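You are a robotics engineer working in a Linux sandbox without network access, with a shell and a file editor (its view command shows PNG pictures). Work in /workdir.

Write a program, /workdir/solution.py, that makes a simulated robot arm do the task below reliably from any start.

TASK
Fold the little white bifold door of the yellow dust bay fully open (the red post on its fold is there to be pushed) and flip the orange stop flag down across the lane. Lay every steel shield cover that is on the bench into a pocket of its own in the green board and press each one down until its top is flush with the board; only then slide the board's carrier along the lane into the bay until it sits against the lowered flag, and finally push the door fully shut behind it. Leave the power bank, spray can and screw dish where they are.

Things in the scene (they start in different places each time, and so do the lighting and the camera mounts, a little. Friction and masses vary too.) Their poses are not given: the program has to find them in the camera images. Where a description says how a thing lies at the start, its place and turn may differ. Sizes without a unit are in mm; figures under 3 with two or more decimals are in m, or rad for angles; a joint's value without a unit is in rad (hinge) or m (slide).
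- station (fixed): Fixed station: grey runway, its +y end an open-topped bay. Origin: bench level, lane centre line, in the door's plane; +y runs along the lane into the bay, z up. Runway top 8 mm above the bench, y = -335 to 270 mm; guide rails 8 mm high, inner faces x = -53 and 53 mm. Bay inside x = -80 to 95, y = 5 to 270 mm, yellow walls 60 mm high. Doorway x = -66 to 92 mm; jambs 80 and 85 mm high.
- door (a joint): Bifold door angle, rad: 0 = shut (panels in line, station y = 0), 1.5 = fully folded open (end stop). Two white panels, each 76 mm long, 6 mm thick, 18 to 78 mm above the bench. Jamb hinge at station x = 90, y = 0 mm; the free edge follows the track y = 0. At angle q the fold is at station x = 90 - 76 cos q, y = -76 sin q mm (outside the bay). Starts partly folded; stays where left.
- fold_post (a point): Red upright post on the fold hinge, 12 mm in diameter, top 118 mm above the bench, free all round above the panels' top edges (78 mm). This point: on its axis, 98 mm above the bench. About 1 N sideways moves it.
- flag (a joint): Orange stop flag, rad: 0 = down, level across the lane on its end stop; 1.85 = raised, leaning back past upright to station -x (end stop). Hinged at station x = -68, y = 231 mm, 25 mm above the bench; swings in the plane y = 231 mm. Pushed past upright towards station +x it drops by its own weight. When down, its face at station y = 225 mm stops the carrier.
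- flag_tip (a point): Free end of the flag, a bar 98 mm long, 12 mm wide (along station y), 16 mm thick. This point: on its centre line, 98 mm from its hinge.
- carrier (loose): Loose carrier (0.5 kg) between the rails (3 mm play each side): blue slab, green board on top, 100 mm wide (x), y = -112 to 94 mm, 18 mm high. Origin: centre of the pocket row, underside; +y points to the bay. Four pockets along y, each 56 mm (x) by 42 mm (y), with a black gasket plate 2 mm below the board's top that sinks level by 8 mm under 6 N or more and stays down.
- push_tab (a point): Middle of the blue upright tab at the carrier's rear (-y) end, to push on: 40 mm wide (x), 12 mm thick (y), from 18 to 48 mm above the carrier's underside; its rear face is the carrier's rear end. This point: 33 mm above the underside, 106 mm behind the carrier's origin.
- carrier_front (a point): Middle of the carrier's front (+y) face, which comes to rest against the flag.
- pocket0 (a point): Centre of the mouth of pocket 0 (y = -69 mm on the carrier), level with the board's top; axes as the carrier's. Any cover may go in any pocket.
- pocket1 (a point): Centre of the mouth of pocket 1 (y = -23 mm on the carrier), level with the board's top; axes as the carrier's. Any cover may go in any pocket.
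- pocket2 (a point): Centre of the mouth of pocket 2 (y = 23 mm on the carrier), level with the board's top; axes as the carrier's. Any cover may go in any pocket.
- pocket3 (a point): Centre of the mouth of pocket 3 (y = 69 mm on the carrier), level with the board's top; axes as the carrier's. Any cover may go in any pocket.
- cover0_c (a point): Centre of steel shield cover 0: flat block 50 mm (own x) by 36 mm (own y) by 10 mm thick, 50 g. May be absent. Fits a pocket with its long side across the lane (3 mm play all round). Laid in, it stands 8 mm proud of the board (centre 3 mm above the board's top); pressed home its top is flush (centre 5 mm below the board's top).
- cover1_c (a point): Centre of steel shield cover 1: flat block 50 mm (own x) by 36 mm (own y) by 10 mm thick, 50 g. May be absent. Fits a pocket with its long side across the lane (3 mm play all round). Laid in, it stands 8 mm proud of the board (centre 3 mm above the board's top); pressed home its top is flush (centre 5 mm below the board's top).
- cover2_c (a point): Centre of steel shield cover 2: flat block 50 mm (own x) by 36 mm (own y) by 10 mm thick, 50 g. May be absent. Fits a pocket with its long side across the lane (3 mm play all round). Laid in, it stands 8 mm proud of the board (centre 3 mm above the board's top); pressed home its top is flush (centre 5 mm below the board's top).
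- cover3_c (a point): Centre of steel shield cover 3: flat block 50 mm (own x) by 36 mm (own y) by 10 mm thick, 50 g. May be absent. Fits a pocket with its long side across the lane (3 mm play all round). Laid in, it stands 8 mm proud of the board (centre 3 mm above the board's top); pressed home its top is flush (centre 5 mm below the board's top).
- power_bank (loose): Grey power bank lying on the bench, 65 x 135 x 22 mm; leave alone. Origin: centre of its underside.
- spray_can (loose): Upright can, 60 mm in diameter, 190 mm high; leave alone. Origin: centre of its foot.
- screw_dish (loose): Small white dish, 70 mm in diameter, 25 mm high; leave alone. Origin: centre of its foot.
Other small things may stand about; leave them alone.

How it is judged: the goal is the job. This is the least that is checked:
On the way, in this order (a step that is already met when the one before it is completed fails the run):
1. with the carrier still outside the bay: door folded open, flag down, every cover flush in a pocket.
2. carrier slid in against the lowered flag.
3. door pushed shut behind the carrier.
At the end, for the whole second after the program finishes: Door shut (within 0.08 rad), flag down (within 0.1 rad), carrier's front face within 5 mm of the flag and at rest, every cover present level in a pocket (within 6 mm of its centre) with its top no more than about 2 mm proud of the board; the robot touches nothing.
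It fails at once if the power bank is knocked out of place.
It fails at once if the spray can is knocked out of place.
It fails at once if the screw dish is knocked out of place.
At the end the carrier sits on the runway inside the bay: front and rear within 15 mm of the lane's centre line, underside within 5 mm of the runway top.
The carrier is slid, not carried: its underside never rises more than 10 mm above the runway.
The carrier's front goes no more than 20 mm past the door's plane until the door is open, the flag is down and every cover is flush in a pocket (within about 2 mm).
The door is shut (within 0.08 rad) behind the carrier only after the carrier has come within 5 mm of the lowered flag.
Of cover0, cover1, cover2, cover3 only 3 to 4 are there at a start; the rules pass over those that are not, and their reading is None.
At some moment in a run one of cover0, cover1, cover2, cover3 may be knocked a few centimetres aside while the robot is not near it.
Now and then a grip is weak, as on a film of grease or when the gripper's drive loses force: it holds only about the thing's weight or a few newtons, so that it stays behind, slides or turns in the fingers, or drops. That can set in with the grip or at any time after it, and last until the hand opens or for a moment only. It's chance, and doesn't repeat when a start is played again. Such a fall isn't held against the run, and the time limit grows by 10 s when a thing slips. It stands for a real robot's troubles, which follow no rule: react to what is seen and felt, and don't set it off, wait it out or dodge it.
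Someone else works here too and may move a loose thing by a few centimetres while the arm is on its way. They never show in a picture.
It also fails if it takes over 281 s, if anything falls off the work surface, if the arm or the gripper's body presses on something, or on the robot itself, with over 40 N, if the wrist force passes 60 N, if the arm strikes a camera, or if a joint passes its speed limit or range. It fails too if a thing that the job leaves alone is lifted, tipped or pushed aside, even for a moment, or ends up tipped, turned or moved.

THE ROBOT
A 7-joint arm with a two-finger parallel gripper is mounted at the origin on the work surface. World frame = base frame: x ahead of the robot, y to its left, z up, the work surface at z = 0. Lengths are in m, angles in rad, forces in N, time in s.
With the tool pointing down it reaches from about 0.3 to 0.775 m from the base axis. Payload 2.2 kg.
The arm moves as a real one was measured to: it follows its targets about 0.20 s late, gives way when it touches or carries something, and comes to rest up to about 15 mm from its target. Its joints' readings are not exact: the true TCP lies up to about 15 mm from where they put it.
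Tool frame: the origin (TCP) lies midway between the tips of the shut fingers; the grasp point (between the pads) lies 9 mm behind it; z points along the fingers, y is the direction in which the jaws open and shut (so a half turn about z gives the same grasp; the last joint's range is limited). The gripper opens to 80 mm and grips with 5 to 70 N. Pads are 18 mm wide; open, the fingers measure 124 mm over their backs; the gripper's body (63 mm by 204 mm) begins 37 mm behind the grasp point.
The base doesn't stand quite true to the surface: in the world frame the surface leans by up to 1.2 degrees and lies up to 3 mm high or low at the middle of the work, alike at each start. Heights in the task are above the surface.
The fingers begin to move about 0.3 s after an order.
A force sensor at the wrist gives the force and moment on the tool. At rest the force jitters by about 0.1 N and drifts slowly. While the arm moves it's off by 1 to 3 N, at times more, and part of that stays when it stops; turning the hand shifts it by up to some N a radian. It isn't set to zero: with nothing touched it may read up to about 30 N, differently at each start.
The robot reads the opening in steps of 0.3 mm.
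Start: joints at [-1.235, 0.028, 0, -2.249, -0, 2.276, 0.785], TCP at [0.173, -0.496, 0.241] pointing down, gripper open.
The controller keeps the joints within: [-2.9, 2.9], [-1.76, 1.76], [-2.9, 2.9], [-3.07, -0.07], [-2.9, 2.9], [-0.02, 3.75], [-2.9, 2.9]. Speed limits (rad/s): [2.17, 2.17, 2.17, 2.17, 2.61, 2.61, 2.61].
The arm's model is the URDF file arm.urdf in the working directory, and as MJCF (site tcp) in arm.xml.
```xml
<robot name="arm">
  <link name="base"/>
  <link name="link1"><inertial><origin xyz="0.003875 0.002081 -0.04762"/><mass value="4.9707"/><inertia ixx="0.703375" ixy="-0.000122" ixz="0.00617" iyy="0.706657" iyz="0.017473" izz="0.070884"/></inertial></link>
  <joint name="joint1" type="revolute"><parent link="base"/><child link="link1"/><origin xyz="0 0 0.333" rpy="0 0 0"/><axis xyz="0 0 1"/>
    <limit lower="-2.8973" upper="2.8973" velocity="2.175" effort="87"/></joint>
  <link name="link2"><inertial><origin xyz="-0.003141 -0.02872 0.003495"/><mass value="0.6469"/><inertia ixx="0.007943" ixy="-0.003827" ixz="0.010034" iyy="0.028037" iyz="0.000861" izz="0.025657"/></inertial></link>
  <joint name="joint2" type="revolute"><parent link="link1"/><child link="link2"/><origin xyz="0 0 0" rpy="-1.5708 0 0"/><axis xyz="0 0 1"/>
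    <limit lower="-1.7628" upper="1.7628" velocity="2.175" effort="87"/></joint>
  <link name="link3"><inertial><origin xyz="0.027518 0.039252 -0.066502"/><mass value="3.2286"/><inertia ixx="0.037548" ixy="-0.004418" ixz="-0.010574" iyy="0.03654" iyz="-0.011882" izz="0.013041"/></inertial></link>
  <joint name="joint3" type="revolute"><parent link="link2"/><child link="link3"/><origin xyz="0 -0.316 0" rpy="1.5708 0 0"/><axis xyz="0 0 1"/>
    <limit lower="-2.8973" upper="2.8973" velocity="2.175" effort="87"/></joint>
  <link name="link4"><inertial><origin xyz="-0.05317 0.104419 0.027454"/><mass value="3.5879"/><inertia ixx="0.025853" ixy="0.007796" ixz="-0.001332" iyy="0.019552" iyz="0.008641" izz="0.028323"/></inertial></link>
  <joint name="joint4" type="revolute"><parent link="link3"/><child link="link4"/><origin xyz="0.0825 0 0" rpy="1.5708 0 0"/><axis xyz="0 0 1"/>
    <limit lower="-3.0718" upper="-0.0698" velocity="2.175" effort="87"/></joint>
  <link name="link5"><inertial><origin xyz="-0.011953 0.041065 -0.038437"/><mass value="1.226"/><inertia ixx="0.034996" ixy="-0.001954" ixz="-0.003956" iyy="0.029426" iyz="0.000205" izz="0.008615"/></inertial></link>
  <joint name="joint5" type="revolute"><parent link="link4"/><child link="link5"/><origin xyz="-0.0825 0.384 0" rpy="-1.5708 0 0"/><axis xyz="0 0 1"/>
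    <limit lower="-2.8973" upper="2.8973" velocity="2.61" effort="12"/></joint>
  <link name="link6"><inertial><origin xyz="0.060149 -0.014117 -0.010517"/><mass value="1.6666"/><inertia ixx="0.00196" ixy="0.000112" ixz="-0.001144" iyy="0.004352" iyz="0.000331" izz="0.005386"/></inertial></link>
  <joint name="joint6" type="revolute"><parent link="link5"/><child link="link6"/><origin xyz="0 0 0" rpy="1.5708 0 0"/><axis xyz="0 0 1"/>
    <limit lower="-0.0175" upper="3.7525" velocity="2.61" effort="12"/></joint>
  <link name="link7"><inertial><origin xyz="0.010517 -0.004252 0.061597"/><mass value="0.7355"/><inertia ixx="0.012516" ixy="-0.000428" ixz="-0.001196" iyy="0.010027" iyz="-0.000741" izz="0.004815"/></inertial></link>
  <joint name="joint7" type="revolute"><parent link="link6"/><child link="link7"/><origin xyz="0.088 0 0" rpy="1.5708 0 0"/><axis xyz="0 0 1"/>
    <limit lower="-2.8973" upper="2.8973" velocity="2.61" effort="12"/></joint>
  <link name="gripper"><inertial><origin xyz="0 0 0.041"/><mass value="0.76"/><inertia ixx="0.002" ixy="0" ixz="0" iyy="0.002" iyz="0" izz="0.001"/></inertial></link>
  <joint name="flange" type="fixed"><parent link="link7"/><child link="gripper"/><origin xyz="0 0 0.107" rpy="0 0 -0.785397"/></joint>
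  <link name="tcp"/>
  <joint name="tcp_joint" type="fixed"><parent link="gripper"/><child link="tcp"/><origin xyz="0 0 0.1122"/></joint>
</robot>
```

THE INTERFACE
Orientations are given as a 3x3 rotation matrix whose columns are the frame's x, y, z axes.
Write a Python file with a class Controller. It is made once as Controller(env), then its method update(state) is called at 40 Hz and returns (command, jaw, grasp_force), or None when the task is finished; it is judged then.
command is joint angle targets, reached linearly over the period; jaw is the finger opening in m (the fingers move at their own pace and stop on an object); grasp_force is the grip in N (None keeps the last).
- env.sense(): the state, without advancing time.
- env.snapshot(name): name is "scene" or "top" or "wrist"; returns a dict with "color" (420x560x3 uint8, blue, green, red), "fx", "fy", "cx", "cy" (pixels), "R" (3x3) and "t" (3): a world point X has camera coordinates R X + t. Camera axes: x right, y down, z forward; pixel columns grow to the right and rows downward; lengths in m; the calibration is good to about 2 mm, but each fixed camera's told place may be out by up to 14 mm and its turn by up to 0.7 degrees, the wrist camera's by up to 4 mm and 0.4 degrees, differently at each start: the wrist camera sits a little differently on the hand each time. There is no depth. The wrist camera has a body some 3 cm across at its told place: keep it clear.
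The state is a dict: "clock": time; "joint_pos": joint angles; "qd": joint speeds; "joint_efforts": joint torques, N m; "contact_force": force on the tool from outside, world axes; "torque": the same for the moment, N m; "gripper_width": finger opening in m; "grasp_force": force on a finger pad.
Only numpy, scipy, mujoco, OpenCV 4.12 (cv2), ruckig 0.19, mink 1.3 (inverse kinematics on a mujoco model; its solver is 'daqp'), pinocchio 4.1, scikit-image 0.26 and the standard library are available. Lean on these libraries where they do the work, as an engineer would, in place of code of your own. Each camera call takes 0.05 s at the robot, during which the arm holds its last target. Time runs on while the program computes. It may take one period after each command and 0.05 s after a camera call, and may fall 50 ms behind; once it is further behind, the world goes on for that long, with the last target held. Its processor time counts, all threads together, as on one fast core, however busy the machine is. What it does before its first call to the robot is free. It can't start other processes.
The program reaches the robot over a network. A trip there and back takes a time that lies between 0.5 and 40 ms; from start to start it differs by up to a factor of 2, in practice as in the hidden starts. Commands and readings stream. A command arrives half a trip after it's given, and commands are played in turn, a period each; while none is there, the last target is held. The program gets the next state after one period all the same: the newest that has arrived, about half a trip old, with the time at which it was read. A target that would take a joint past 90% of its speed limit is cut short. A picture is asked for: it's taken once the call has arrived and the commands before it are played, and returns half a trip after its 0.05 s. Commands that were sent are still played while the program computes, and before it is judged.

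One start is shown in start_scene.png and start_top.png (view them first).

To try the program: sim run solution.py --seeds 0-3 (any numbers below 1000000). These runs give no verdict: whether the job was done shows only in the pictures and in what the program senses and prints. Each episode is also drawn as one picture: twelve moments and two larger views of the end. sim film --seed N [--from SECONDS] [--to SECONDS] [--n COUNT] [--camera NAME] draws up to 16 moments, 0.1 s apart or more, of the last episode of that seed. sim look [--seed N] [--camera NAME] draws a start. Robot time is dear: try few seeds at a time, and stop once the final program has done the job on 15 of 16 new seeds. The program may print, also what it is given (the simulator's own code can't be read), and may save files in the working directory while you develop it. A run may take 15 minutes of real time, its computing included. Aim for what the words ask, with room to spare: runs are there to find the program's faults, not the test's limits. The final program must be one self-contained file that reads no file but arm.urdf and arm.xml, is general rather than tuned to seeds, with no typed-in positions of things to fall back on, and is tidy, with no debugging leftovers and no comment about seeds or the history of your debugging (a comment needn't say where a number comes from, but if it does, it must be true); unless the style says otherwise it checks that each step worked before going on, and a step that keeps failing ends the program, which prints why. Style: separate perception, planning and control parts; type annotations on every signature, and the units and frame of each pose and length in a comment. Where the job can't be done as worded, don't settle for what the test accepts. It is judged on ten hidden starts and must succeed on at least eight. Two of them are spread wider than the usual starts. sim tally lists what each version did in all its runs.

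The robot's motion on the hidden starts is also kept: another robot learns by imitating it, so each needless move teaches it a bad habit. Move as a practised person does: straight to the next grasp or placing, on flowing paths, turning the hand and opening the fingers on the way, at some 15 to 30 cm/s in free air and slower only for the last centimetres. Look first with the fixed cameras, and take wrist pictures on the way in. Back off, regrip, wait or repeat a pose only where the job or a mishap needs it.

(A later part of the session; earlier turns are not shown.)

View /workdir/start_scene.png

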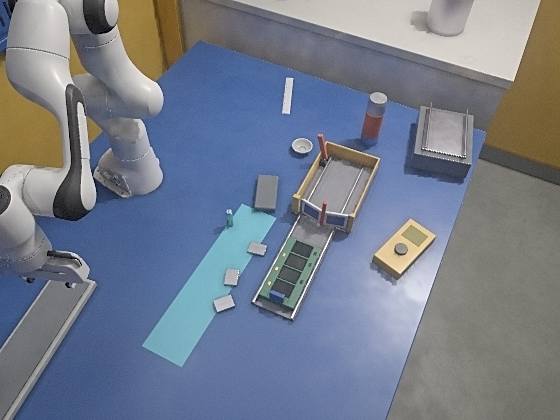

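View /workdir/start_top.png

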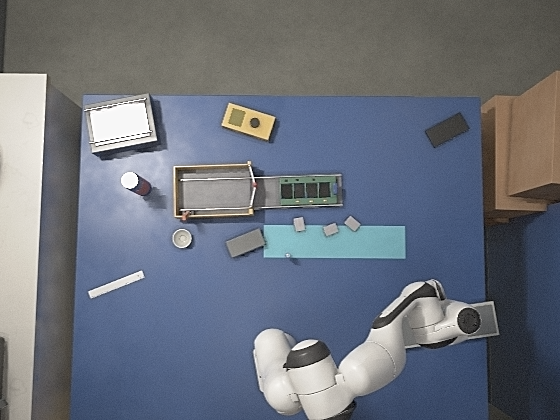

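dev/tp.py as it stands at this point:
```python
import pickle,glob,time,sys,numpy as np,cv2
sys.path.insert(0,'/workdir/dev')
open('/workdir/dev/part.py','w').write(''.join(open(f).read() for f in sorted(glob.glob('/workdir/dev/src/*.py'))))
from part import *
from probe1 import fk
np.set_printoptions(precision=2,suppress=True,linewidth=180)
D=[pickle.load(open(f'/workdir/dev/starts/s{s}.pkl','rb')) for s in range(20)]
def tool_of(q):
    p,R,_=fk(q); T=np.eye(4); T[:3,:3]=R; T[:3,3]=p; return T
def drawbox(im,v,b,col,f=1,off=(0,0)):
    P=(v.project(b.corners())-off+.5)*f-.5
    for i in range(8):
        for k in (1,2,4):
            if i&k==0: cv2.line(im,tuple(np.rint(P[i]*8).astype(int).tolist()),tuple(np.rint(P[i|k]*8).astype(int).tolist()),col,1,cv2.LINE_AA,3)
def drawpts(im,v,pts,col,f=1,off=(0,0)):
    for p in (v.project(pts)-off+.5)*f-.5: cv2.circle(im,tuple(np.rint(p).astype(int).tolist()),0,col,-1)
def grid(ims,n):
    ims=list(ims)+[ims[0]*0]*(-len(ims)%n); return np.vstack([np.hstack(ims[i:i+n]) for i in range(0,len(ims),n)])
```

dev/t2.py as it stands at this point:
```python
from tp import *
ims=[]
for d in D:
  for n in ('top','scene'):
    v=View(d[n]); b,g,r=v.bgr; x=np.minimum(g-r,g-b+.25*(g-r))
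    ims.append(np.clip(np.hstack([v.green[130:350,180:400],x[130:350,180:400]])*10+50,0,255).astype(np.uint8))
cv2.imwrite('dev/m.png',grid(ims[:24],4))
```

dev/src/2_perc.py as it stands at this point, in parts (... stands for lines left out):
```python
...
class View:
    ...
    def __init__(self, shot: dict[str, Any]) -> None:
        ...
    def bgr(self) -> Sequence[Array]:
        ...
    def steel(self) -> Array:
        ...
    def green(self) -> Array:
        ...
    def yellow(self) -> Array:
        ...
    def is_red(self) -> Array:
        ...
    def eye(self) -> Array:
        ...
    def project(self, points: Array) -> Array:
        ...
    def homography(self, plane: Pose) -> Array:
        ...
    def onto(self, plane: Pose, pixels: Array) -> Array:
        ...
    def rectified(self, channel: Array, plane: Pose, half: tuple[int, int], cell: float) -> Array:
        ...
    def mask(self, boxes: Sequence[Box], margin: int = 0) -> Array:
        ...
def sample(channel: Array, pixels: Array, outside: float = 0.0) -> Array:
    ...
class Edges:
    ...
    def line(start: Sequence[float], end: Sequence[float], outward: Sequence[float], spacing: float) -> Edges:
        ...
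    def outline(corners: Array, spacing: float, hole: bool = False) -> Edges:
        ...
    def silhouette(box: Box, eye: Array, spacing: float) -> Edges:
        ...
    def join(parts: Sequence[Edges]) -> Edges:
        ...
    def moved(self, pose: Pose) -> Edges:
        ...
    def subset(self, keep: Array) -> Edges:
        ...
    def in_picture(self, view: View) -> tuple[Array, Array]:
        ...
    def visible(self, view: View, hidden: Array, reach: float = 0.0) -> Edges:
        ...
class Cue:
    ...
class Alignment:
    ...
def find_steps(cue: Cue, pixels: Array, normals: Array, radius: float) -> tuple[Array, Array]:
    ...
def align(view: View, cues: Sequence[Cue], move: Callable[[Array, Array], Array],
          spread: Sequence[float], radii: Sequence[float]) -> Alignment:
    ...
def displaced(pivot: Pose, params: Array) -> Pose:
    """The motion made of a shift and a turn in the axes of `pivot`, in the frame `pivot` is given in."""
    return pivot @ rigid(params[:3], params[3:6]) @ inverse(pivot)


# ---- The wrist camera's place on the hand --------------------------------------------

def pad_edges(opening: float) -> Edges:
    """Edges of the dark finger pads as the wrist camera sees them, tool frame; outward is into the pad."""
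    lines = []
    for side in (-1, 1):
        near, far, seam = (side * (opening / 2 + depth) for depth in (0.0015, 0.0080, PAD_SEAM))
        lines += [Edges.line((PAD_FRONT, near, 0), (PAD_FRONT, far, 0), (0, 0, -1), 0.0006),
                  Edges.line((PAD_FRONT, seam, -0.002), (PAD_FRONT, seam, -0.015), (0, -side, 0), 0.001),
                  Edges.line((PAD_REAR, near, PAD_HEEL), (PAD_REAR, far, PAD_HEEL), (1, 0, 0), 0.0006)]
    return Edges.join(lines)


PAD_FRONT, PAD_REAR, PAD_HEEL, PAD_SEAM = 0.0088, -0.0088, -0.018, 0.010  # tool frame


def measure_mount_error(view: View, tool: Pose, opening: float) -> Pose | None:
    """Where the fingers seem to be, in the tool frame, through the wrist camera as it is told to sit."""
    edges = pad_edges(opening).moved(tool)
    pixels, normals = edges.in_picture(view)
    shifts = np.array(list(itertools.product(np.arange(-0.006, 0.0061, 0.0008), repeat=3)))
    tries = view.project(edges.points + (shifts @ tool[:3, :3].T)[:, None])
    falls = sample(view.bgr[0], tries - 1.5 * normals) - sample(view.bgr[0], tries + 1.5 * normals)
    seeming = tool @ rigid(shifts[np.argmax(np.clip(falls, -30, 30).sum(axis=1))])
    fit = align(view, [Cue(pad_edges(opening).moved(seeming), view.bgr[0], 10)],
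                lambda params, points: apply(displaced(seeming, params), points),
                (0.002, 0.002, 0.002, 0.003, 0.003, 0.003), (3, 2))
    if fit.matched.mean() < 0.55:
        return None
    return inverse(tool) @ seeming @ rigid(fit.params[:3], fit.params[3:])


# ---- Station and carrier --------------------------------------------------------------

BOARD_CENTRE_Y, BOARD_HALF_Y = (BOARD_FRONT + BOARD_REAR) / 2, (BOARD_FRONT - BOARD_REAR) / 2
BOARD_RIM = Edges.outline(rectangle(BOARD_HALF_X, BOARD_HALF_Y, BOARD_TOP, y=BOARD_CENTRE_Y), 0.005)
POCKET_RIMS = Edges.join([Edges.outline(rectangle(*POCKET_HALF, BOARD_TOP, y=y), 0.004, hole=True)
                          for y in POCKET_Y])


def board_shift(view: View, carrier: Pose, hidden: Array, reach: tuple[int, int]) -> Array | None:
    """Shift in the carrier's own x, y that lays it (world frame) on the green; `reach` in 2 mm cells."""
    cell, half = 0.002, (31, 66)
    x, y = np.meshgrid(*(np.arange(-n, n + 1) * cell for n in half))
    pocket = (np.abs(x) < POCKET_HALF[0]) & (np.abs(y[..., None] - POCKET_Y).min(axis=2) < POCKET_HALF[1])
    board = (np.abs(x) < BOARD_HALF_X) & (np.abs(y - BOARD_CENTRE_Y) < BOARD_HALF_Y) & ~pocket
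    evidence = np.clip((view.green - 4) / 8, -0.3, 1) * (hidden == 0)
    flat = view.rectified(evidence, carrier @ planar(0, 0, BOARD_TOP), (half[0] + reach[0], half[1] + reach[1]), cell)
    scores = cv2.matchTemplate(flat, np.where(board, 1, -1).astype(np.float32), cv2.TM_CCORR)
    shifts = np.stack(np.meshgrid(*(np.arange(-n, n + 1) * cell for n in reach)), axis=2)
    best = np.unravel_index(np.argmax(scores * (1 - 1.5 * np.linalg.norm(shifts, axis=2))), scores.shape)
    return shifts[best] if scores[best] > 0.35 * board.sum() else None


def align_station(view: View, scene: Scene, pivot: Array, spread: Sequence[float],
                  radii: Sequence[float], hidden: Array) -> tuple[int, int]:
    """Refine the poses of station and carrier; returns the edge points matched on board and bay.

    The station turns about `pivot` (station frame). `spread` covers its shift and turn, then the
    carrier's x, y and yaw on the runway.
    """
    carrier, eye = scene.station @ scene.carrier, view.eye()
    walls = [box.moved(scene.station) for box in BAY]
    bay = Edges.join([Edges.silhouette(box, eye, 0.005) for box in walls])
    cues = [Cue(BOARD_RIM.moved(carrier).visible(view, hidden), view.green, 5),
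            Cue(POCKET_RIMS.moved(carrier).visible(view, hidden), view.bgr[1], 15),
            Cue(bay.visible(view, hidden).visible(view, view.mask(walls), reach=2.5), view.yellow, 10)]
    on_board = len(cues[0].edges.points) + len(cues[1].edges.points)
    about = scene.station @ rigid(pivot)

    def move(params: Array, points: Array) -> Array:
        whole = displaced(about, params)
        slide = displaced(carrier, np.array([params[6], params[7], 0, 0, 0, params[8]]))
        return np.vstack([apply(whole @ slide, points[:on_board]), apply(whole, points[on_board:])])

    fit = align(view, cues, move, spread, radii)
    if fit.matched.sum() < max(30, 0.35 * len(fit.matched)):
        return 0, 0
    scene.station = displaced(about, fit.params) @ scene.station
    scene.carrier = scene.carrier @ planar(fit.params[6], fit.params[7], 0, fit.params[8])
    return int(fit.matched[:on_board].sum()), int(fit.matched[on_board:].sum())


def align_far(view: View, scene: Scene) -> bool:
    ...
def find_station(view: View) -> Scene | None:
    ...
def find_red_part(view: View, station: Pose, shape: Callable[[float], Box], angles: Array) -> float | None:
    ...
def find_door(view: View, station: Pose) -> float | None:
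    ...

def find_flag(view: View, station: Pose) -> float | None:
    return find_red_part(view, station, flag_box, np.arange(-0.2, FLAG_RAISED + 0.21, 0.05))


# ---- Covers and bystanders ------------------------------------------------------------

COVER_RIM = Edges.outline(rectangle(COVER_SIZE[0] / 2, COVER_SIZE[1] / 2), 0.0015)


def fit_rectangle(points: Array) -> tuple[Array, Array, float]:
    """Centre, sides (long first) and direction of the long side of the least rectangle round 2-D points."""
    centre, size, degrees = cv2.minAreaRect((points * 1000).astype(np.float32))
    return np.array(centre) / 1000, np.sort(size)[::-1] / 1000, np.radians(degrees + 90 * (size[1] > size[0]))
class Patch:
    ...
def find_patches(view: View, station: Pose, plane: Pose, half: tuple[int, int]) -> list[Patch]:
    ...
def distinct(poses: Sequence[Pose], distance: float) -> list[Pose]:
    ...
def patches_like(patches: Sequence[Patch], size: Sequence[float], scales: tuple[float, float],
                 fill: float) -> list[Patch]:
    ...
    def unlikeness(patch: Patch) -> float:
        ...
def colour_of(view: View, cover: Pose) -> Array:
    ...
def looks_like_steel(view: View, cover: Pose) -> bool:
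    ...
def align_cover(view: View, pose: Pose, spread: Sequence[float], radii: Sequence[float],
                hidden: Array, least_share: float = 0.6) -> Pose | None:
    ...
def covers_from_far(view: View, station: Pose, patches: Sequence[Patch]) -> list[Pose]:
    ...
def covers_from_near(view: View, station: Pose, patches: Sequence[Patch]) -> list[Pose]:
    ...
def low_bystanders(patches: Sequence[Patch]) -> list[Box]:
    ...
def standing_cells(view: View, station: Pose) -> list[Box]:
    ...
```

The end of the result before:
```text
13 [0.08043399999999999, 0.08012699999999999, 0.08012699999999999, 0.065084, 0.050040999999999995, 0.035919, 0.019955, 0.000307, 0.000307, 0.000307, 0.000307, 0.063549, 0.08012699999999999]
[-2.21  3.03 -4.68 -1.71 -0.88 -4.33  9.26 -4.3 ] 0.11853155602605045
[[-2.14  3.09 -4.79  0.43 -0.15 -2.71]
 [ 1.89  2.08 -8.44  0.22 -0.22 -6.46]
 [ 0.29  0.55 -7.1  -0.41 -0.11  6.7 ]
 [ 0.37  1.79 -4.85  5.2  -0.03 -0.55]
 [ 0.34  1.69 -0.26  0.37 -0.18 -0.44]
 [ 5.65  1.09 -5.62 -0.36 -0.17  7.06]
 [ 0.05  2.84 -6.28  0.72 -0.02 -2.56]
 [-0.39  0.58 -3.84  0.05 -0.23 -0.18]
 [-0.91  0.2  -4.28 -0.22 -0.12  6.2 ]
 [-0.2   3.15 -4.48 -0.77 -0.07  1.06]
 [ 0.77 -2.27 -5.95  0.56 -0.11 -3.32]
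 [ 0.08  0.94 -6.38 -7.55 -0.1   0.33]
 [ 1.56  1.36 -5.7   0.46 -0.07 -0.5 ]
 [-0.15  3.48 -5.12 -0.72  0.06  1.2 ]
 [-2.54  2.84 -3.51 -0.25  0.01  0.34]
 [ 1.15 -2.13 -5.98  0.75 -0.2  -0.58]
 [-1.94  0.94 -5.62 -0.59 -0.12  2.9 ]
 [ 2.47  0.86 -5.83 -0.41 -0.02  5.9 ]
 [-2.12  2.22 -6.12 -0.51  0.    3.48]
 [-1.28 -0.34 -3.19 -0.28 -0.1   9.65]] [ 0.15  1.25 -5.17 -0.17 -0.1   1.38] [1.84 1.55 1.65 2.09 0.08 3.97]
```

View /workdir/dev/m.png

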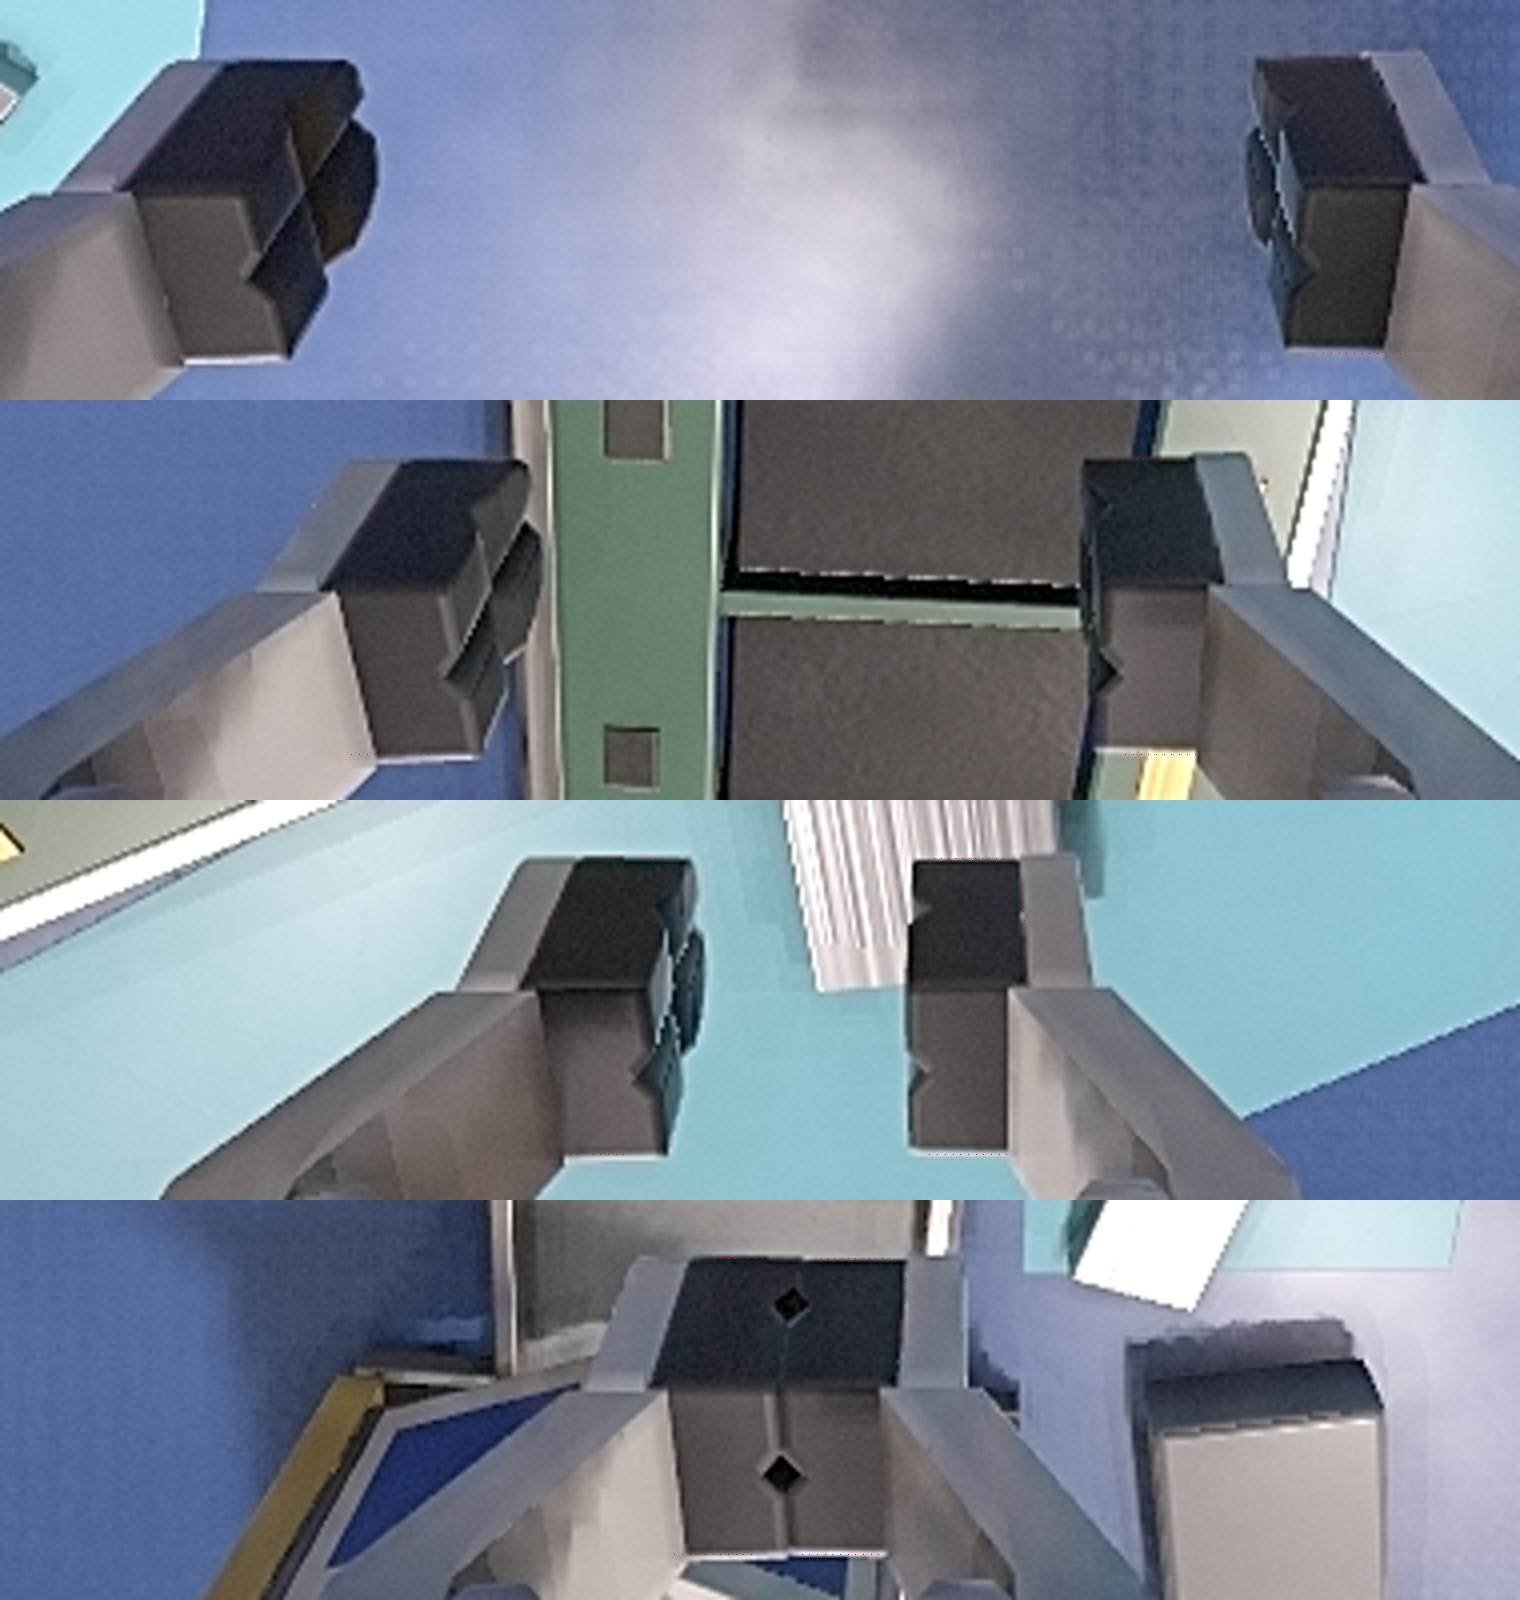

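```bash
cd /workdir; python - <<'E'
p='dev/src/2_perc.py'; s=open(p).read()
a=s.index('def pad_edges'); b=s.index('def measure_mount_error')
s=s[:a]+'''PAD_FRONT_X, PAD_REAR_X = 0.0088, -0.0043  # tool frame, as the wrist camera sees the pads
PAD_TOE_Z, PAD_HEEL_Z, PAD_THICKNESS = -0.004, -0.022, 0.00926


def pad_edges(opening: float) -> Edges:
    """Edges of the dark finger pads, tool frame; outward is into the pad."""
    lines = []
    for side in (-1, 1):
        near, middle, far, seam = side * (opening / 2 + np.array([0.001, 0.0055, 0.008, PAD_THICKNESS]))
        lines += [
            Edges.line((PAD_FRONT_X, near, PAD_TOE_Z), (PAD_FRONT_X, far, PAD_TOE_Z), (0, 0, -1), 0.0006),
            Edges.line((PAD_FRONT_X, seam, PAD_TOE_Z - 0.002), (PAD_FRONT_X, seam, PAD_TOE_Z - 0.013),
                       (0, -side, 0), 0.0006),
            Edges.line((PAD_REAR_X, near, PAD_HEEL_Z), (PAD_REAR_X, middle, PAD_HEEL_Z), (1, 0, 0), 0.0006)]
    return Edges.join(lines)


'''+s[b:]
s=s.replace("(0.002, 0.002, 0.002, 0.003, 0.003, 0.003), (3, 2))","(0.002, 0.002, 0.002, 1e-4, 1e-4, 0.004), (3, 2))").replace("np.arange(-0.006, 0.0061, 0.0008)","np.arange(-0.0072, 0.0073, 0.0008)")
open(p,'w').write(s)
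E
cat > dev/t4.py <<'E'
from tp import *
print(np.array([measure_mount_error(View(d['wrist']),tool_of(d['st']['joint_pos']),d['st']['gripper_width'])[:3,3]*1000 for d in D]).T)
log,pics=pickle.load(open(sorted(glob.glob('dev/p1_*'))[-1],'rb'))
W=[(View(c),tool_of(st['joint_pos']),st['gripper_width']) for _,n,c,st,_ in pics if n=='wrist']
err=measure_mount_error(*W[0]); sc=find_station(View(pics[1][2])); ims=[]
for k in [2,3,4,5,6,7,8,9,10,11,12,1]:
    v,T,w=W[k]; v.from_world=v.from_world@T@err@inverse(T); v.blocked=v.mask([b.moved(T) for b in finger_boxes(w)],4); t0=time.process_time()
    hid=v.blocked|v.mask([b.moved(sc.station) for b in [TAB.moved(sc.carrier),*door_boxes(sc.door),flag_box(sc.flag)]],3)
    sh=board_shift(v,sc.station@sc.carrier,hid,(24,24))
    if k==2: sc.station=sc.station@planar(*sh,0)
    piv=apply(inverse(sc.station),T[:3,3])*(1,1,0)
    for it in range(2):
      hid=v.blocked|v.mask([b.moved(sc.station) for b in [TAB.moved(sc.carrier),*door_boxes(sc.door),flag_box(sc.flag)]],3)
      n=align_station(v,sc,piv,(.005,.005,.005,.01,.01,.015,.002,.003,.005),(10,5,3,2),hid)
    t1=time.process_time()
    door=find_door(v,sc.station); flag=find_flag(v,sc.station); sc.door=door or sc.door; t2=time.process_time()
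    P=find_patches(v,sc.station,planar(*piv[:2],.01),(130,130)); C=covers_from_near(v,sc.station,P)
    print(k,sh,n,(sc.station@sc.carrier)[:3,3]*1000,cv2.Rodrigues(sc.station[:3,:3])[0].ravel()*57.3,sc.carrier[:2,3]*1000,door,flag,np.diff([t0,t1,t2,time.process_time()])*1000,[(c[:3,3]*1000).round(1) for c in C])
    im=cv2.resize(v.image,None,fx=1.6,fy=1.6,interpolation=cv2.INTER_CUBIC)
    for b in [*BAY,*RUNWAY,TAB.moved(sc.carrier),post_box(sc.door),flag_box(sc.flag)]+[COVER.moved(c) for c in C]: drawbox(im,v,b.moved(sc.station),(0,0,255),1.6)
    drawpts(im,v,Edges.join([BOARD_RIM,POCKET_RIMS]).moved(sc.station@sc.carrier).points,(0,255,255),1.6)
    if k in (4,5,9,10,11,1): ims.append(im)
cv2.imwrite('dev/m.png',grid(ims,2))
E
python dev/t4.py
```

View /workdir/dev/m.png

```text
[[-2.12 -1.79 -3.11  0.37  0.34  2.62  0.   -0.41 -0.92 -0.25 -2.68 -3.34  1.52 -0.18 -2.46  1.14 -1.94  2.43 -2.13 -1.14]
 [ 3.09 -0.93  1.94  1.87  1.67  2.51  2.88  0.57  0.15  3.14 -0.84  2.46  1.37  3.46  2.84 -2.1   0.93  0.84  2.16 -0.5 ]
 [-0.87  0.17  1.23 -0.99  3.76  2.48 -2.03  0.23 -0.25 -0.18  2.28  1.71 -1.78 -0.83  0.46 -2.1  -1.56 -1.68 -2.01  0.5 ]]
2 [ 0.   -0.01] (268, 25) [534.23 -95.59  13.27] [ 0.22 -0.55 -5.39] [  -1.24 -193.87] None None [23.34  6.51 14.83] [array([ -99. , -304.7,    1.3]), array([ -55.7, -406.3,    1.6]), array([-116.4,  -83.5,    9. ])]
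3 [0. 0.] (285, 0) [535.15 -94.22  12.3 ] [-0.01 -1.27 -5.31] [  -1.11 -193.49] None None [36.72  7.12  8.99] [array([-101.4, -305.7,    4.4])]
4 [0. 0.] (179, 0) [534.58 -93.17  11.71] [ 0.29 -1.08 -5.31] [  -1.21 -193.21] None None [29.55  6.7   8.5 ] [array([-101.7, -305.7,    5.4])]
5 None (42, 0) [ 533.18 -100.74   19.53] [ 0.43 -0.76 -5.29] [  -1.28 -195.22] None None [28.25  6.58  7.05] [array([ -59.1, -400.2,   -1.4])]
6 None (48, 0) [532.58 -99.33  19.66] [ 1.04 -0.29 -5.09] [  -1.34 -194.91] None None [30.03  6.14  6.64] [array([ -59. , -401.2,   -0.4])]
7 None (51, 0) [532.59 -99.16  19.65] [ 1.1  -0.06 -5.  ] [  -1.32 -194.89] None None [29.34  6.33  6.59] [array([ -59.3, -401.3,   -0.5])]
8 [0. 0.] (307, 17) [536.59 -93.49  13.92] [ 0.02 -0.91 -5.57] [  -1.75 -192.03] None None [34.86  8.03 12.06] [array([-100.5, -305.8,    0.4]), array([-117.4,  -81.8,   10. ])]
9 [0.   0.05] (144, 77) [538.76 -90.46  15.77] [-0.06 -0.9  -5.7 ] [   0.35 -188.01] 0.40503240699798526 None [31.1   7.27  8.53] [array([-116.6,  -76.7,    4.5])]
10 None (0, 96) [540.46 -83.11  21.31] [ 0.04 -2.46 -5.74] [   0.35 -188.01] None 1.8676877727932966 [28.23  6.95  5.24] []
11 None (18, 61) [540.26 -83.24  15.23] [ 1.38 -1.75 -5.34] [  -2.04 -189.85] 0.4843952751667039 None [35.18  7.73  9.68] [array([-118.9,  -83.3,    4.5])]
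12 [-0.   -0.01] (289, 17) [535.48 -92.49  12.79] [ 0.85 -0.33 -5.29] [   0.24 -189.48] None None [36.46  6.84 12.57] [array([ -58.2, -405.1,    4.8]), array([ -46.8, -388.4,   27.1])]
1 None (0, 0) [535.48 -92.49  12.79] [ 0.85 -0.33 -5.29] [   0.24 -189.48] None None [30.44  7.71 11.33] [array([ -34.1, -479.2,    7.8]), array([ -67.4, -410.3,   14.7])]
```

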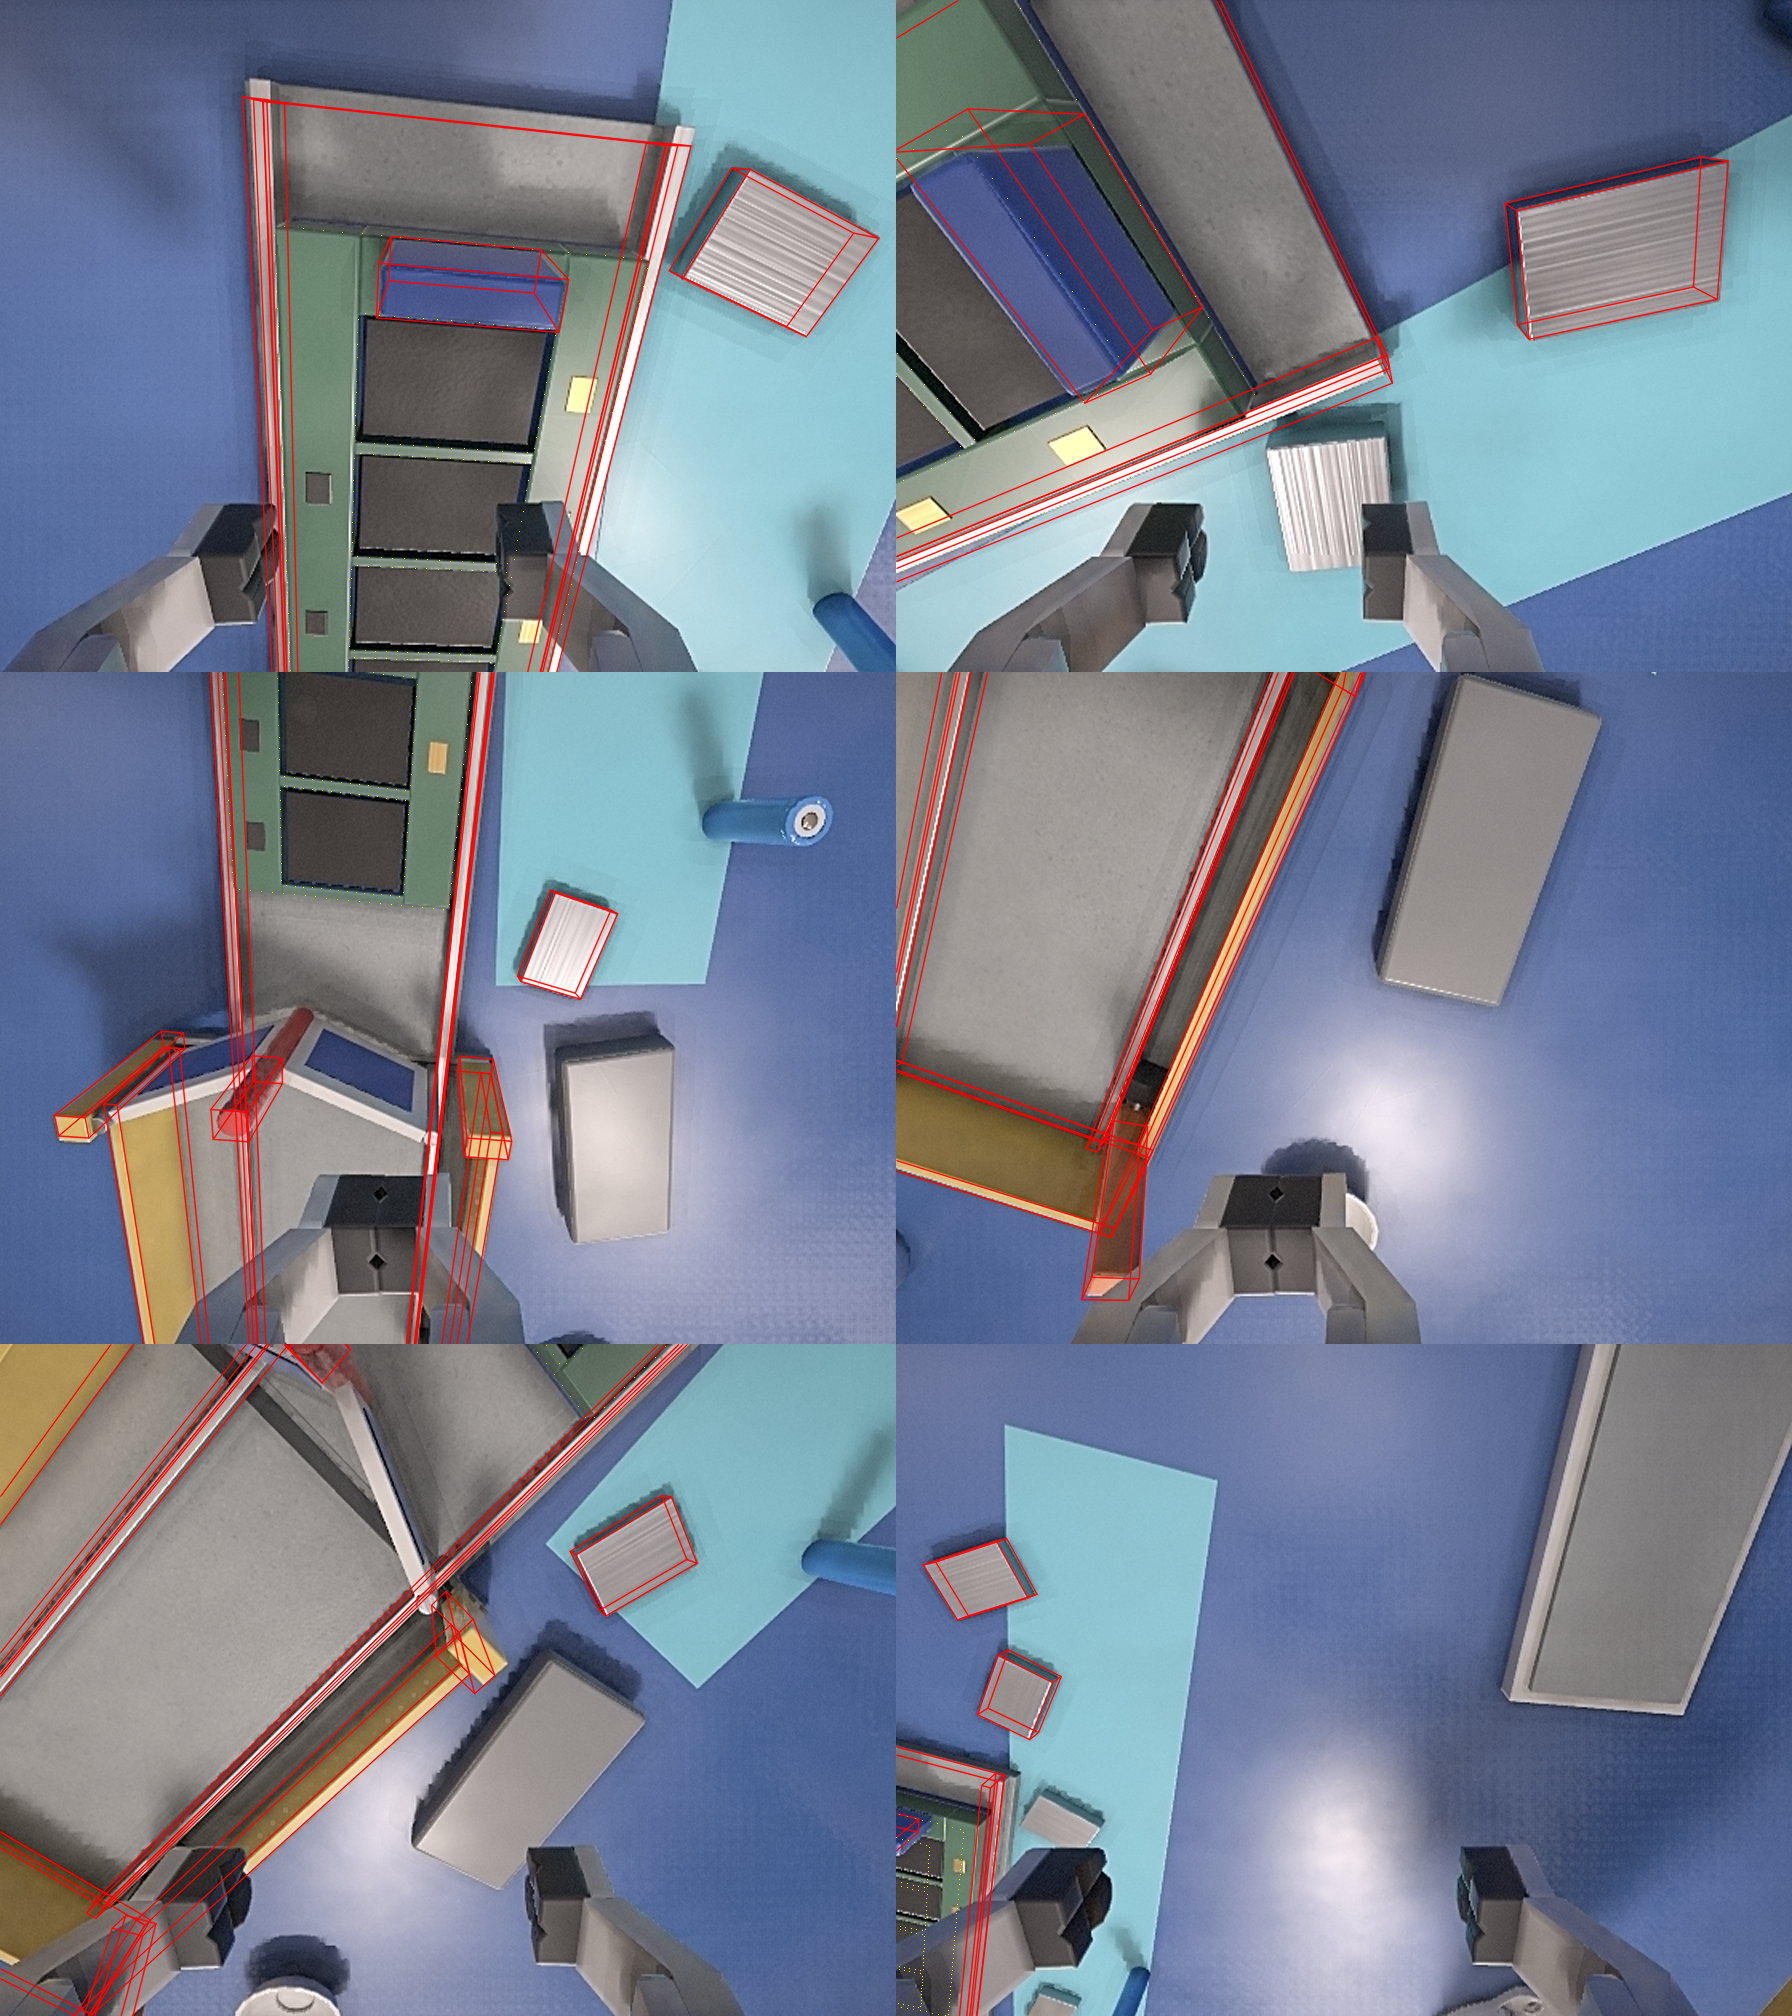

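```bash
cd /workdir; cat > dev/t5.py <<'E'
from tp import *
ims=[]
for s,d in enumerate(D):
    v=View(d['wrist']);T=tool_of(d['st']['joint_pos']);w=d['st']['gripper_width']; e=measure_mount_error(v,T,w); print(s,e[:3,3]*1000)
    im=cv2.resize(v.image[295:405,30:430],None,fx=2.4,fy=2.4,interpolation=cv2.INTER_CUBIC)
    for p in (v.project(pad_edges(w).moved(T@e).points[::2])-(30,295)+.5)*2.4-.5: cv2.circle(im,tuple(np.rint(p).astype(int).tolist()),1,(0,0,255),-1)
    ims.append(np.hstack([im[:,30:260],im[:,720:950]]))
cv2.imwrite('dev/m.png',grid(ims,4))
E
python dev/t5.py >/dev/null
```

View /workdir/dev/m.png

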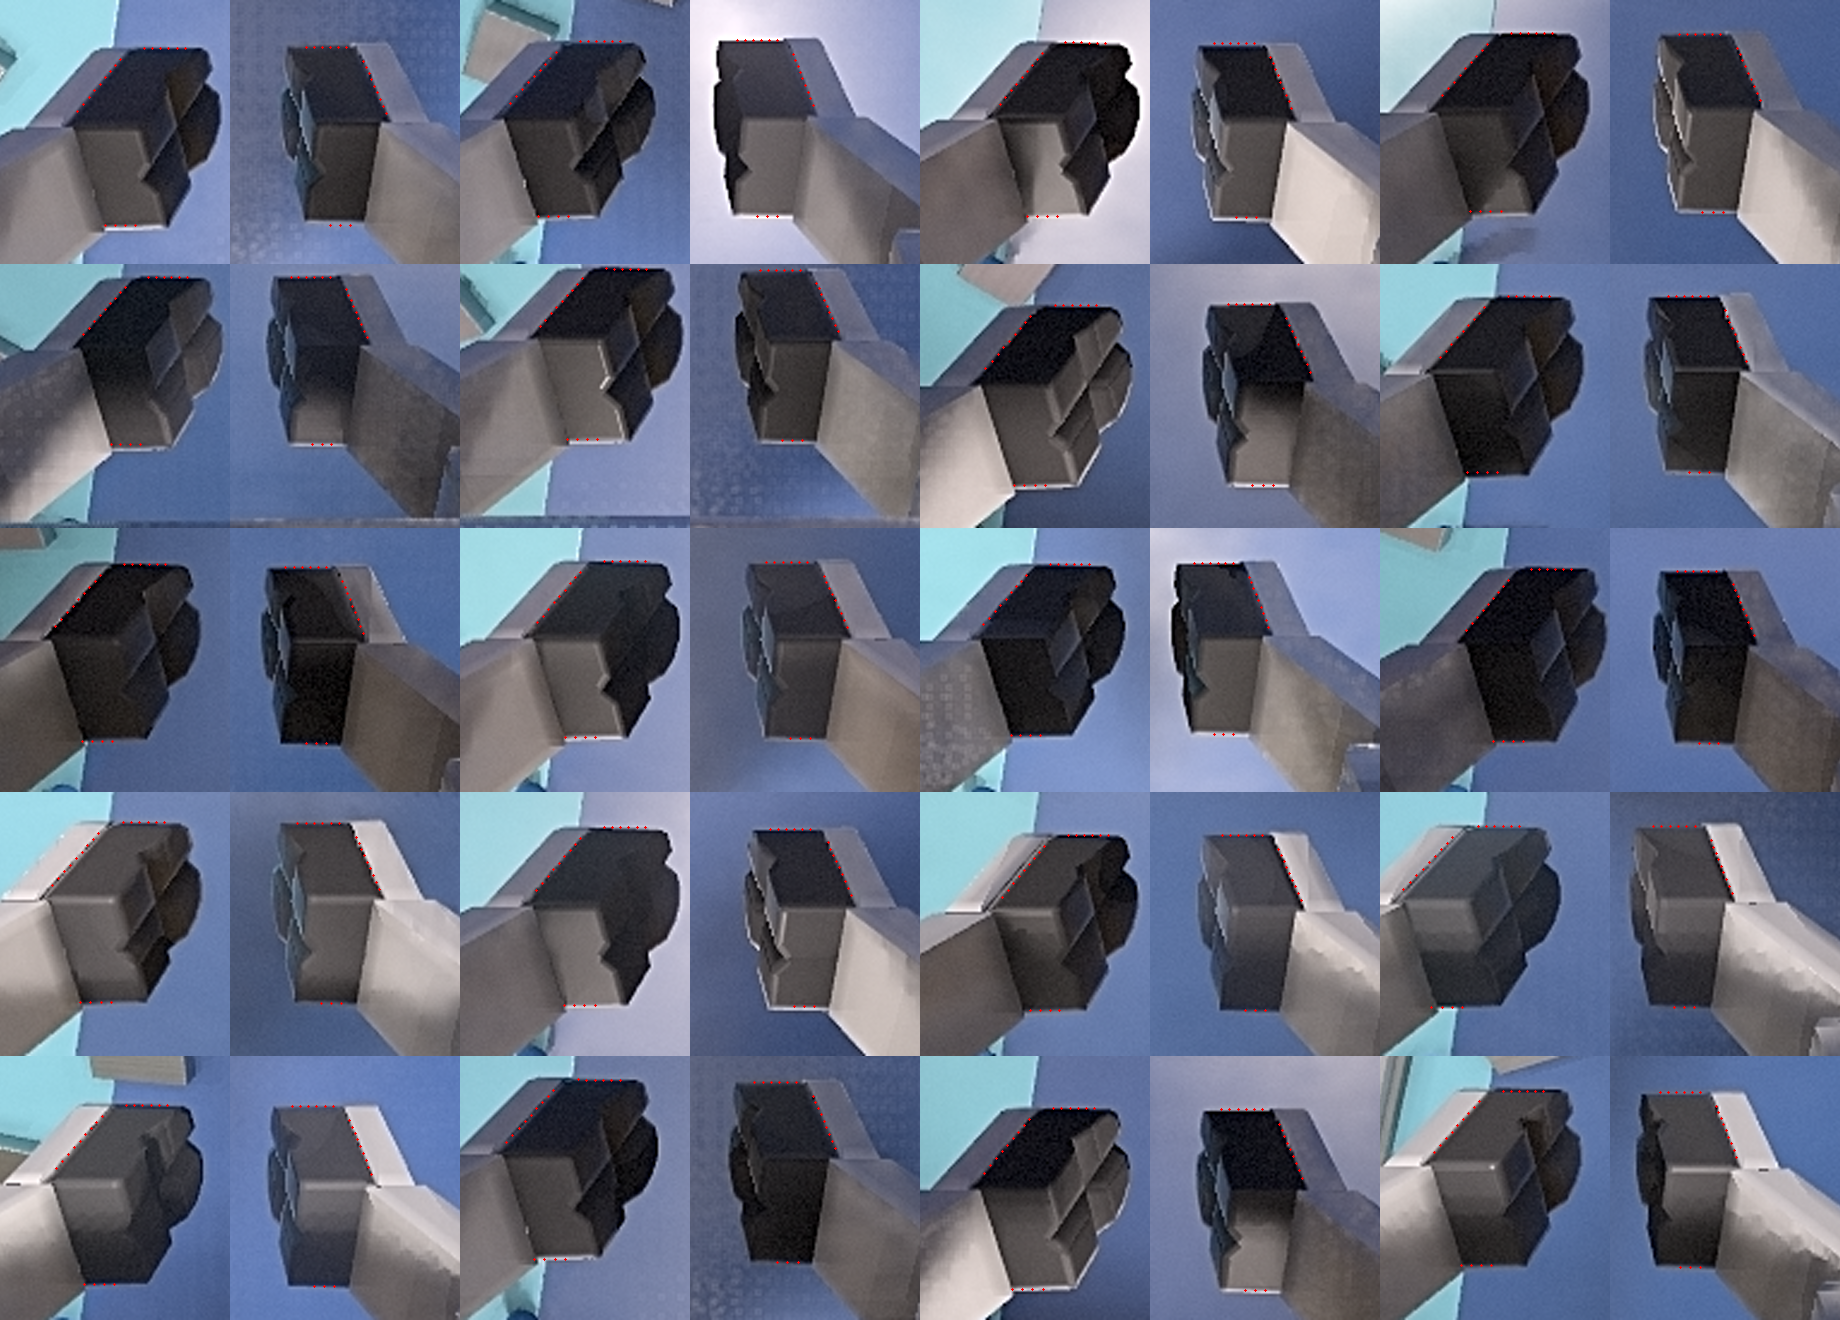

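```bash
cd /workdir; python - <<'E'
p='dev/src/2_perc.py'; s=open(p).read()
s=s.replace("0.0088, -0.0043","0.0088, -0.0091").replace("-0.004, -0.022, 0.00926","-0.004, -0.018, 0.00926").replace("[0.001, 0.0055, 0.008,","[0.001, 0.007, 0.008,")
s=s.replace('''BOARD_RIM = Edges.outline(rectangle(BOARD_HALF_X, BOARD_HALF_Y, BOARD_TOP, y=BOARD_CENTRE_Y), 0.005)
''','''GREEN_LAYER = replace(BOARD, low=(-BOARD_HALF_X, BOARD_REAR, 0.008))  # carrier frame
''')
s=s.replace("Cue(BOARD_RIM.moved(carrier).visible","Cue(Edges.silhouette(GREEN_LAYER.moved(carrier), eye, 0.006).visible")
s=s.replace("np.clip((view.green - 4) / 8, -0.3, 1)","np.clip((view.green - 5) / 4, -1, 1)").replace("np.where(board, 1, -1).astype(np.float32)","board.astype(np.float32)").replace("0.35 * board.sum()","0.25 * board.sum()").replace("0.002, (31, 66)","0.002, (26, 57)")
s=s.replace("COVER_RIM = Edges.outline(rectangle(COVER_SIZE[0] / 2, COVER_SIZE[1] / 2), 0.0015)","COVER_BEVEL = 0.0004\nCOVER_RIM = Edges.outline(rectangle(*(np.array(COVER_SIZE) / 2 - COVER_BEVEL)), 0.0015)")
open(p,'w').write(s)
E
cat > dev/t2.py <<'E'
from tp import *
import part
oa=part.align
def al(view,cues,*a):
    f=oa(view,cues,*a); print([len(c.edges.points) for c in cues],f.params*1000,f.matched.mean()); return f
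for s in (0,10,14,3):
    part.align=al;print(s); find_station(View(D[s]['scene'])); part.align=oa
ims=[]
for s,d in enumerate(D):
    v=View(d['scene']); b,g,r=v.bgr; x=r-.5*b
    col=cv2.blur(x,(3,9)); side=np.minimum(np.roll(col,5,1),np.roll(col,-5,1)); dep=side-col
    hue=cv2.blur(g-r,(3,9))/np.maximum(cv2.blur(b-r,(3,9)),1); sat=cv2.blur(r,(3,9))/cv2.blur(b+1,(3,9))
    pk=(dep==cv2.dilate(dep,np.ones((15,15))))&(dep>8)&(sat<.55)&(hue>.38)&(hue<.85)
    print(s,[(int(xx),int(y),int(dep[y,xx]),round(float(hue[y,xx]),2),round(float(sat[y,xx]),2)) for y,xx in np.argwhere(pk) if 100<xx<400 and 130<y<400])
for s in (0,3,4,5,9,13):
  for n in ('top','scene'):
    v=View(D[s][n]); sc=find_station(v)
    if sc is None: continue
    o=[]
    for P in ([.02,-.03,.105],[-.09,.231,.1]):
        u,w=np.rint(v.project(apply(sc.station,P))).astype(int); W=v.image[w-6:w+7,u-6:u+7].reshape(-1,3).astype(int); o.append(W[np.argmax(W[:,2]-W[:,1])])
    u,w=np.rint(v.project(apply(sc.station,[0,.273,.06]))).astype(int); W=v.image[w-6:w+7,u-6:u+7].reshape(-1,3).astype(int); o.append(W[np.argmax(W[:,2]-W[:,1])])
    print(s,n,o)
E
python dev/t2.py
```

```text
0
10
14
3
[106, 183, 393] [ -3.51  17.88   2.11   0.7    0.03   1.42   1.62 -19.13  -3.54] 0.8519061583577713
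[106, 184, 391] [-0.09 -0.32  0.8   0.23 -0.03 -1.76  0.74 -0.22 -0.75] 0.8634361233480177
0 [(231, 218, 45, 0.47, 0.5)]
1 [(230, 224, 68, 0.51, 0.28)]
2 [(234, 205, 21, 0.44, 0.5), (229, 216, 29, 0.5, 0.29), (208, 326, 15, 0.44, 0.55)]
3 [(234, 205, 21, 0.43, 0.47), (229, 214, 24, 0.48, 0.3)]
4 [(231, 228, 22, 0.53, 0.34), (237, 295, 8, 0.39, 0.55)]
5 []
6 []
7 [(229, 216, 27, 0.48, 0.35)]
8 [(240, 212, 22, 0.49, 0.49), (235, 223, 16, 0.53, 0.38), (267, 246, 16, 0.5, 0.55), (255, 266, 11, 0.45, 0.54), (166, 313, 10, 0.48, 0.54)]
9 [(223, 224, 70, 0.52, 0.32)]
10 [(223, 218, 52, 0.46, 0.5)]
11 [(237, 212, 21, 0.43, 0.5), (233, 222, 24, 0.5, 0.32)]
12 []
13 [(233, 223, 34, 0.49, 0.29)]
14 [(228, 208, 20, 0.48, 0.48), (222, 218, 17, 0.49, 0.39), (262, 232, 15, 0.48, 0.54), (227, 287, 13, 0.45, 0.54), (218, 299, 16, 0.49, 0.53)]
15 [(230, 213, 22, 0.46, 0.46), (273, 222, 25, 0.4, 0.47), (225, 223, 23, 0.48, 0.34)]
16 [(225, 222, 26, 0.5, 0.38)]
17 [(234, 222, 70, 0.51, 0.29)]
18 [(232, 218, 27, 0.46, 0.34)]
19 [(187, 276, 17, 0.47, 0.51), (161, 311, 19, 0.46, 0.49), (195, 343, 15, 0.47, 0.54)]
0 top [array([111, 113, 150]), array([187, 206, 242]), array([ 67, 101, 115])]
3 top [array([123, 125, 161]), array([136, 160, 207]), array([156, 175, 193])]
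3 scene [array([ 94,  91, 139]), array([ 91, 122, 178]), array([ 63, 105, 135])]
4 top [array([120, 122, 157]), array([162, 184, 235]), array([163, 196, 216])]
4 scene [array([ 63,  61, 100]), array([ 87, 102, 155]), array([ 80, 130, 157])]
5 top [array([109, 111, 147]), array([153, 173, 217]), array([170, 195, 204])]
5 scene [array([124, 124, 165]), array([ 86,  96, 145]), array([ 49, 101, 120])]
9 top [array([ 94,  98, 133]), array([161, 184, 230]), array([ 88, 111, 129])]
9 scene [array([147, 147, 189]), array([115, 129, 179]), array([ 57, 106, 135])]
13 top [array([120, 120, 153]), array([158, 175, 215]), array([132, 155, 169])]
13 scene [array([121, 119, 154]), array([ 64,  76, 117]), array([ 61, 103, 122])]
```

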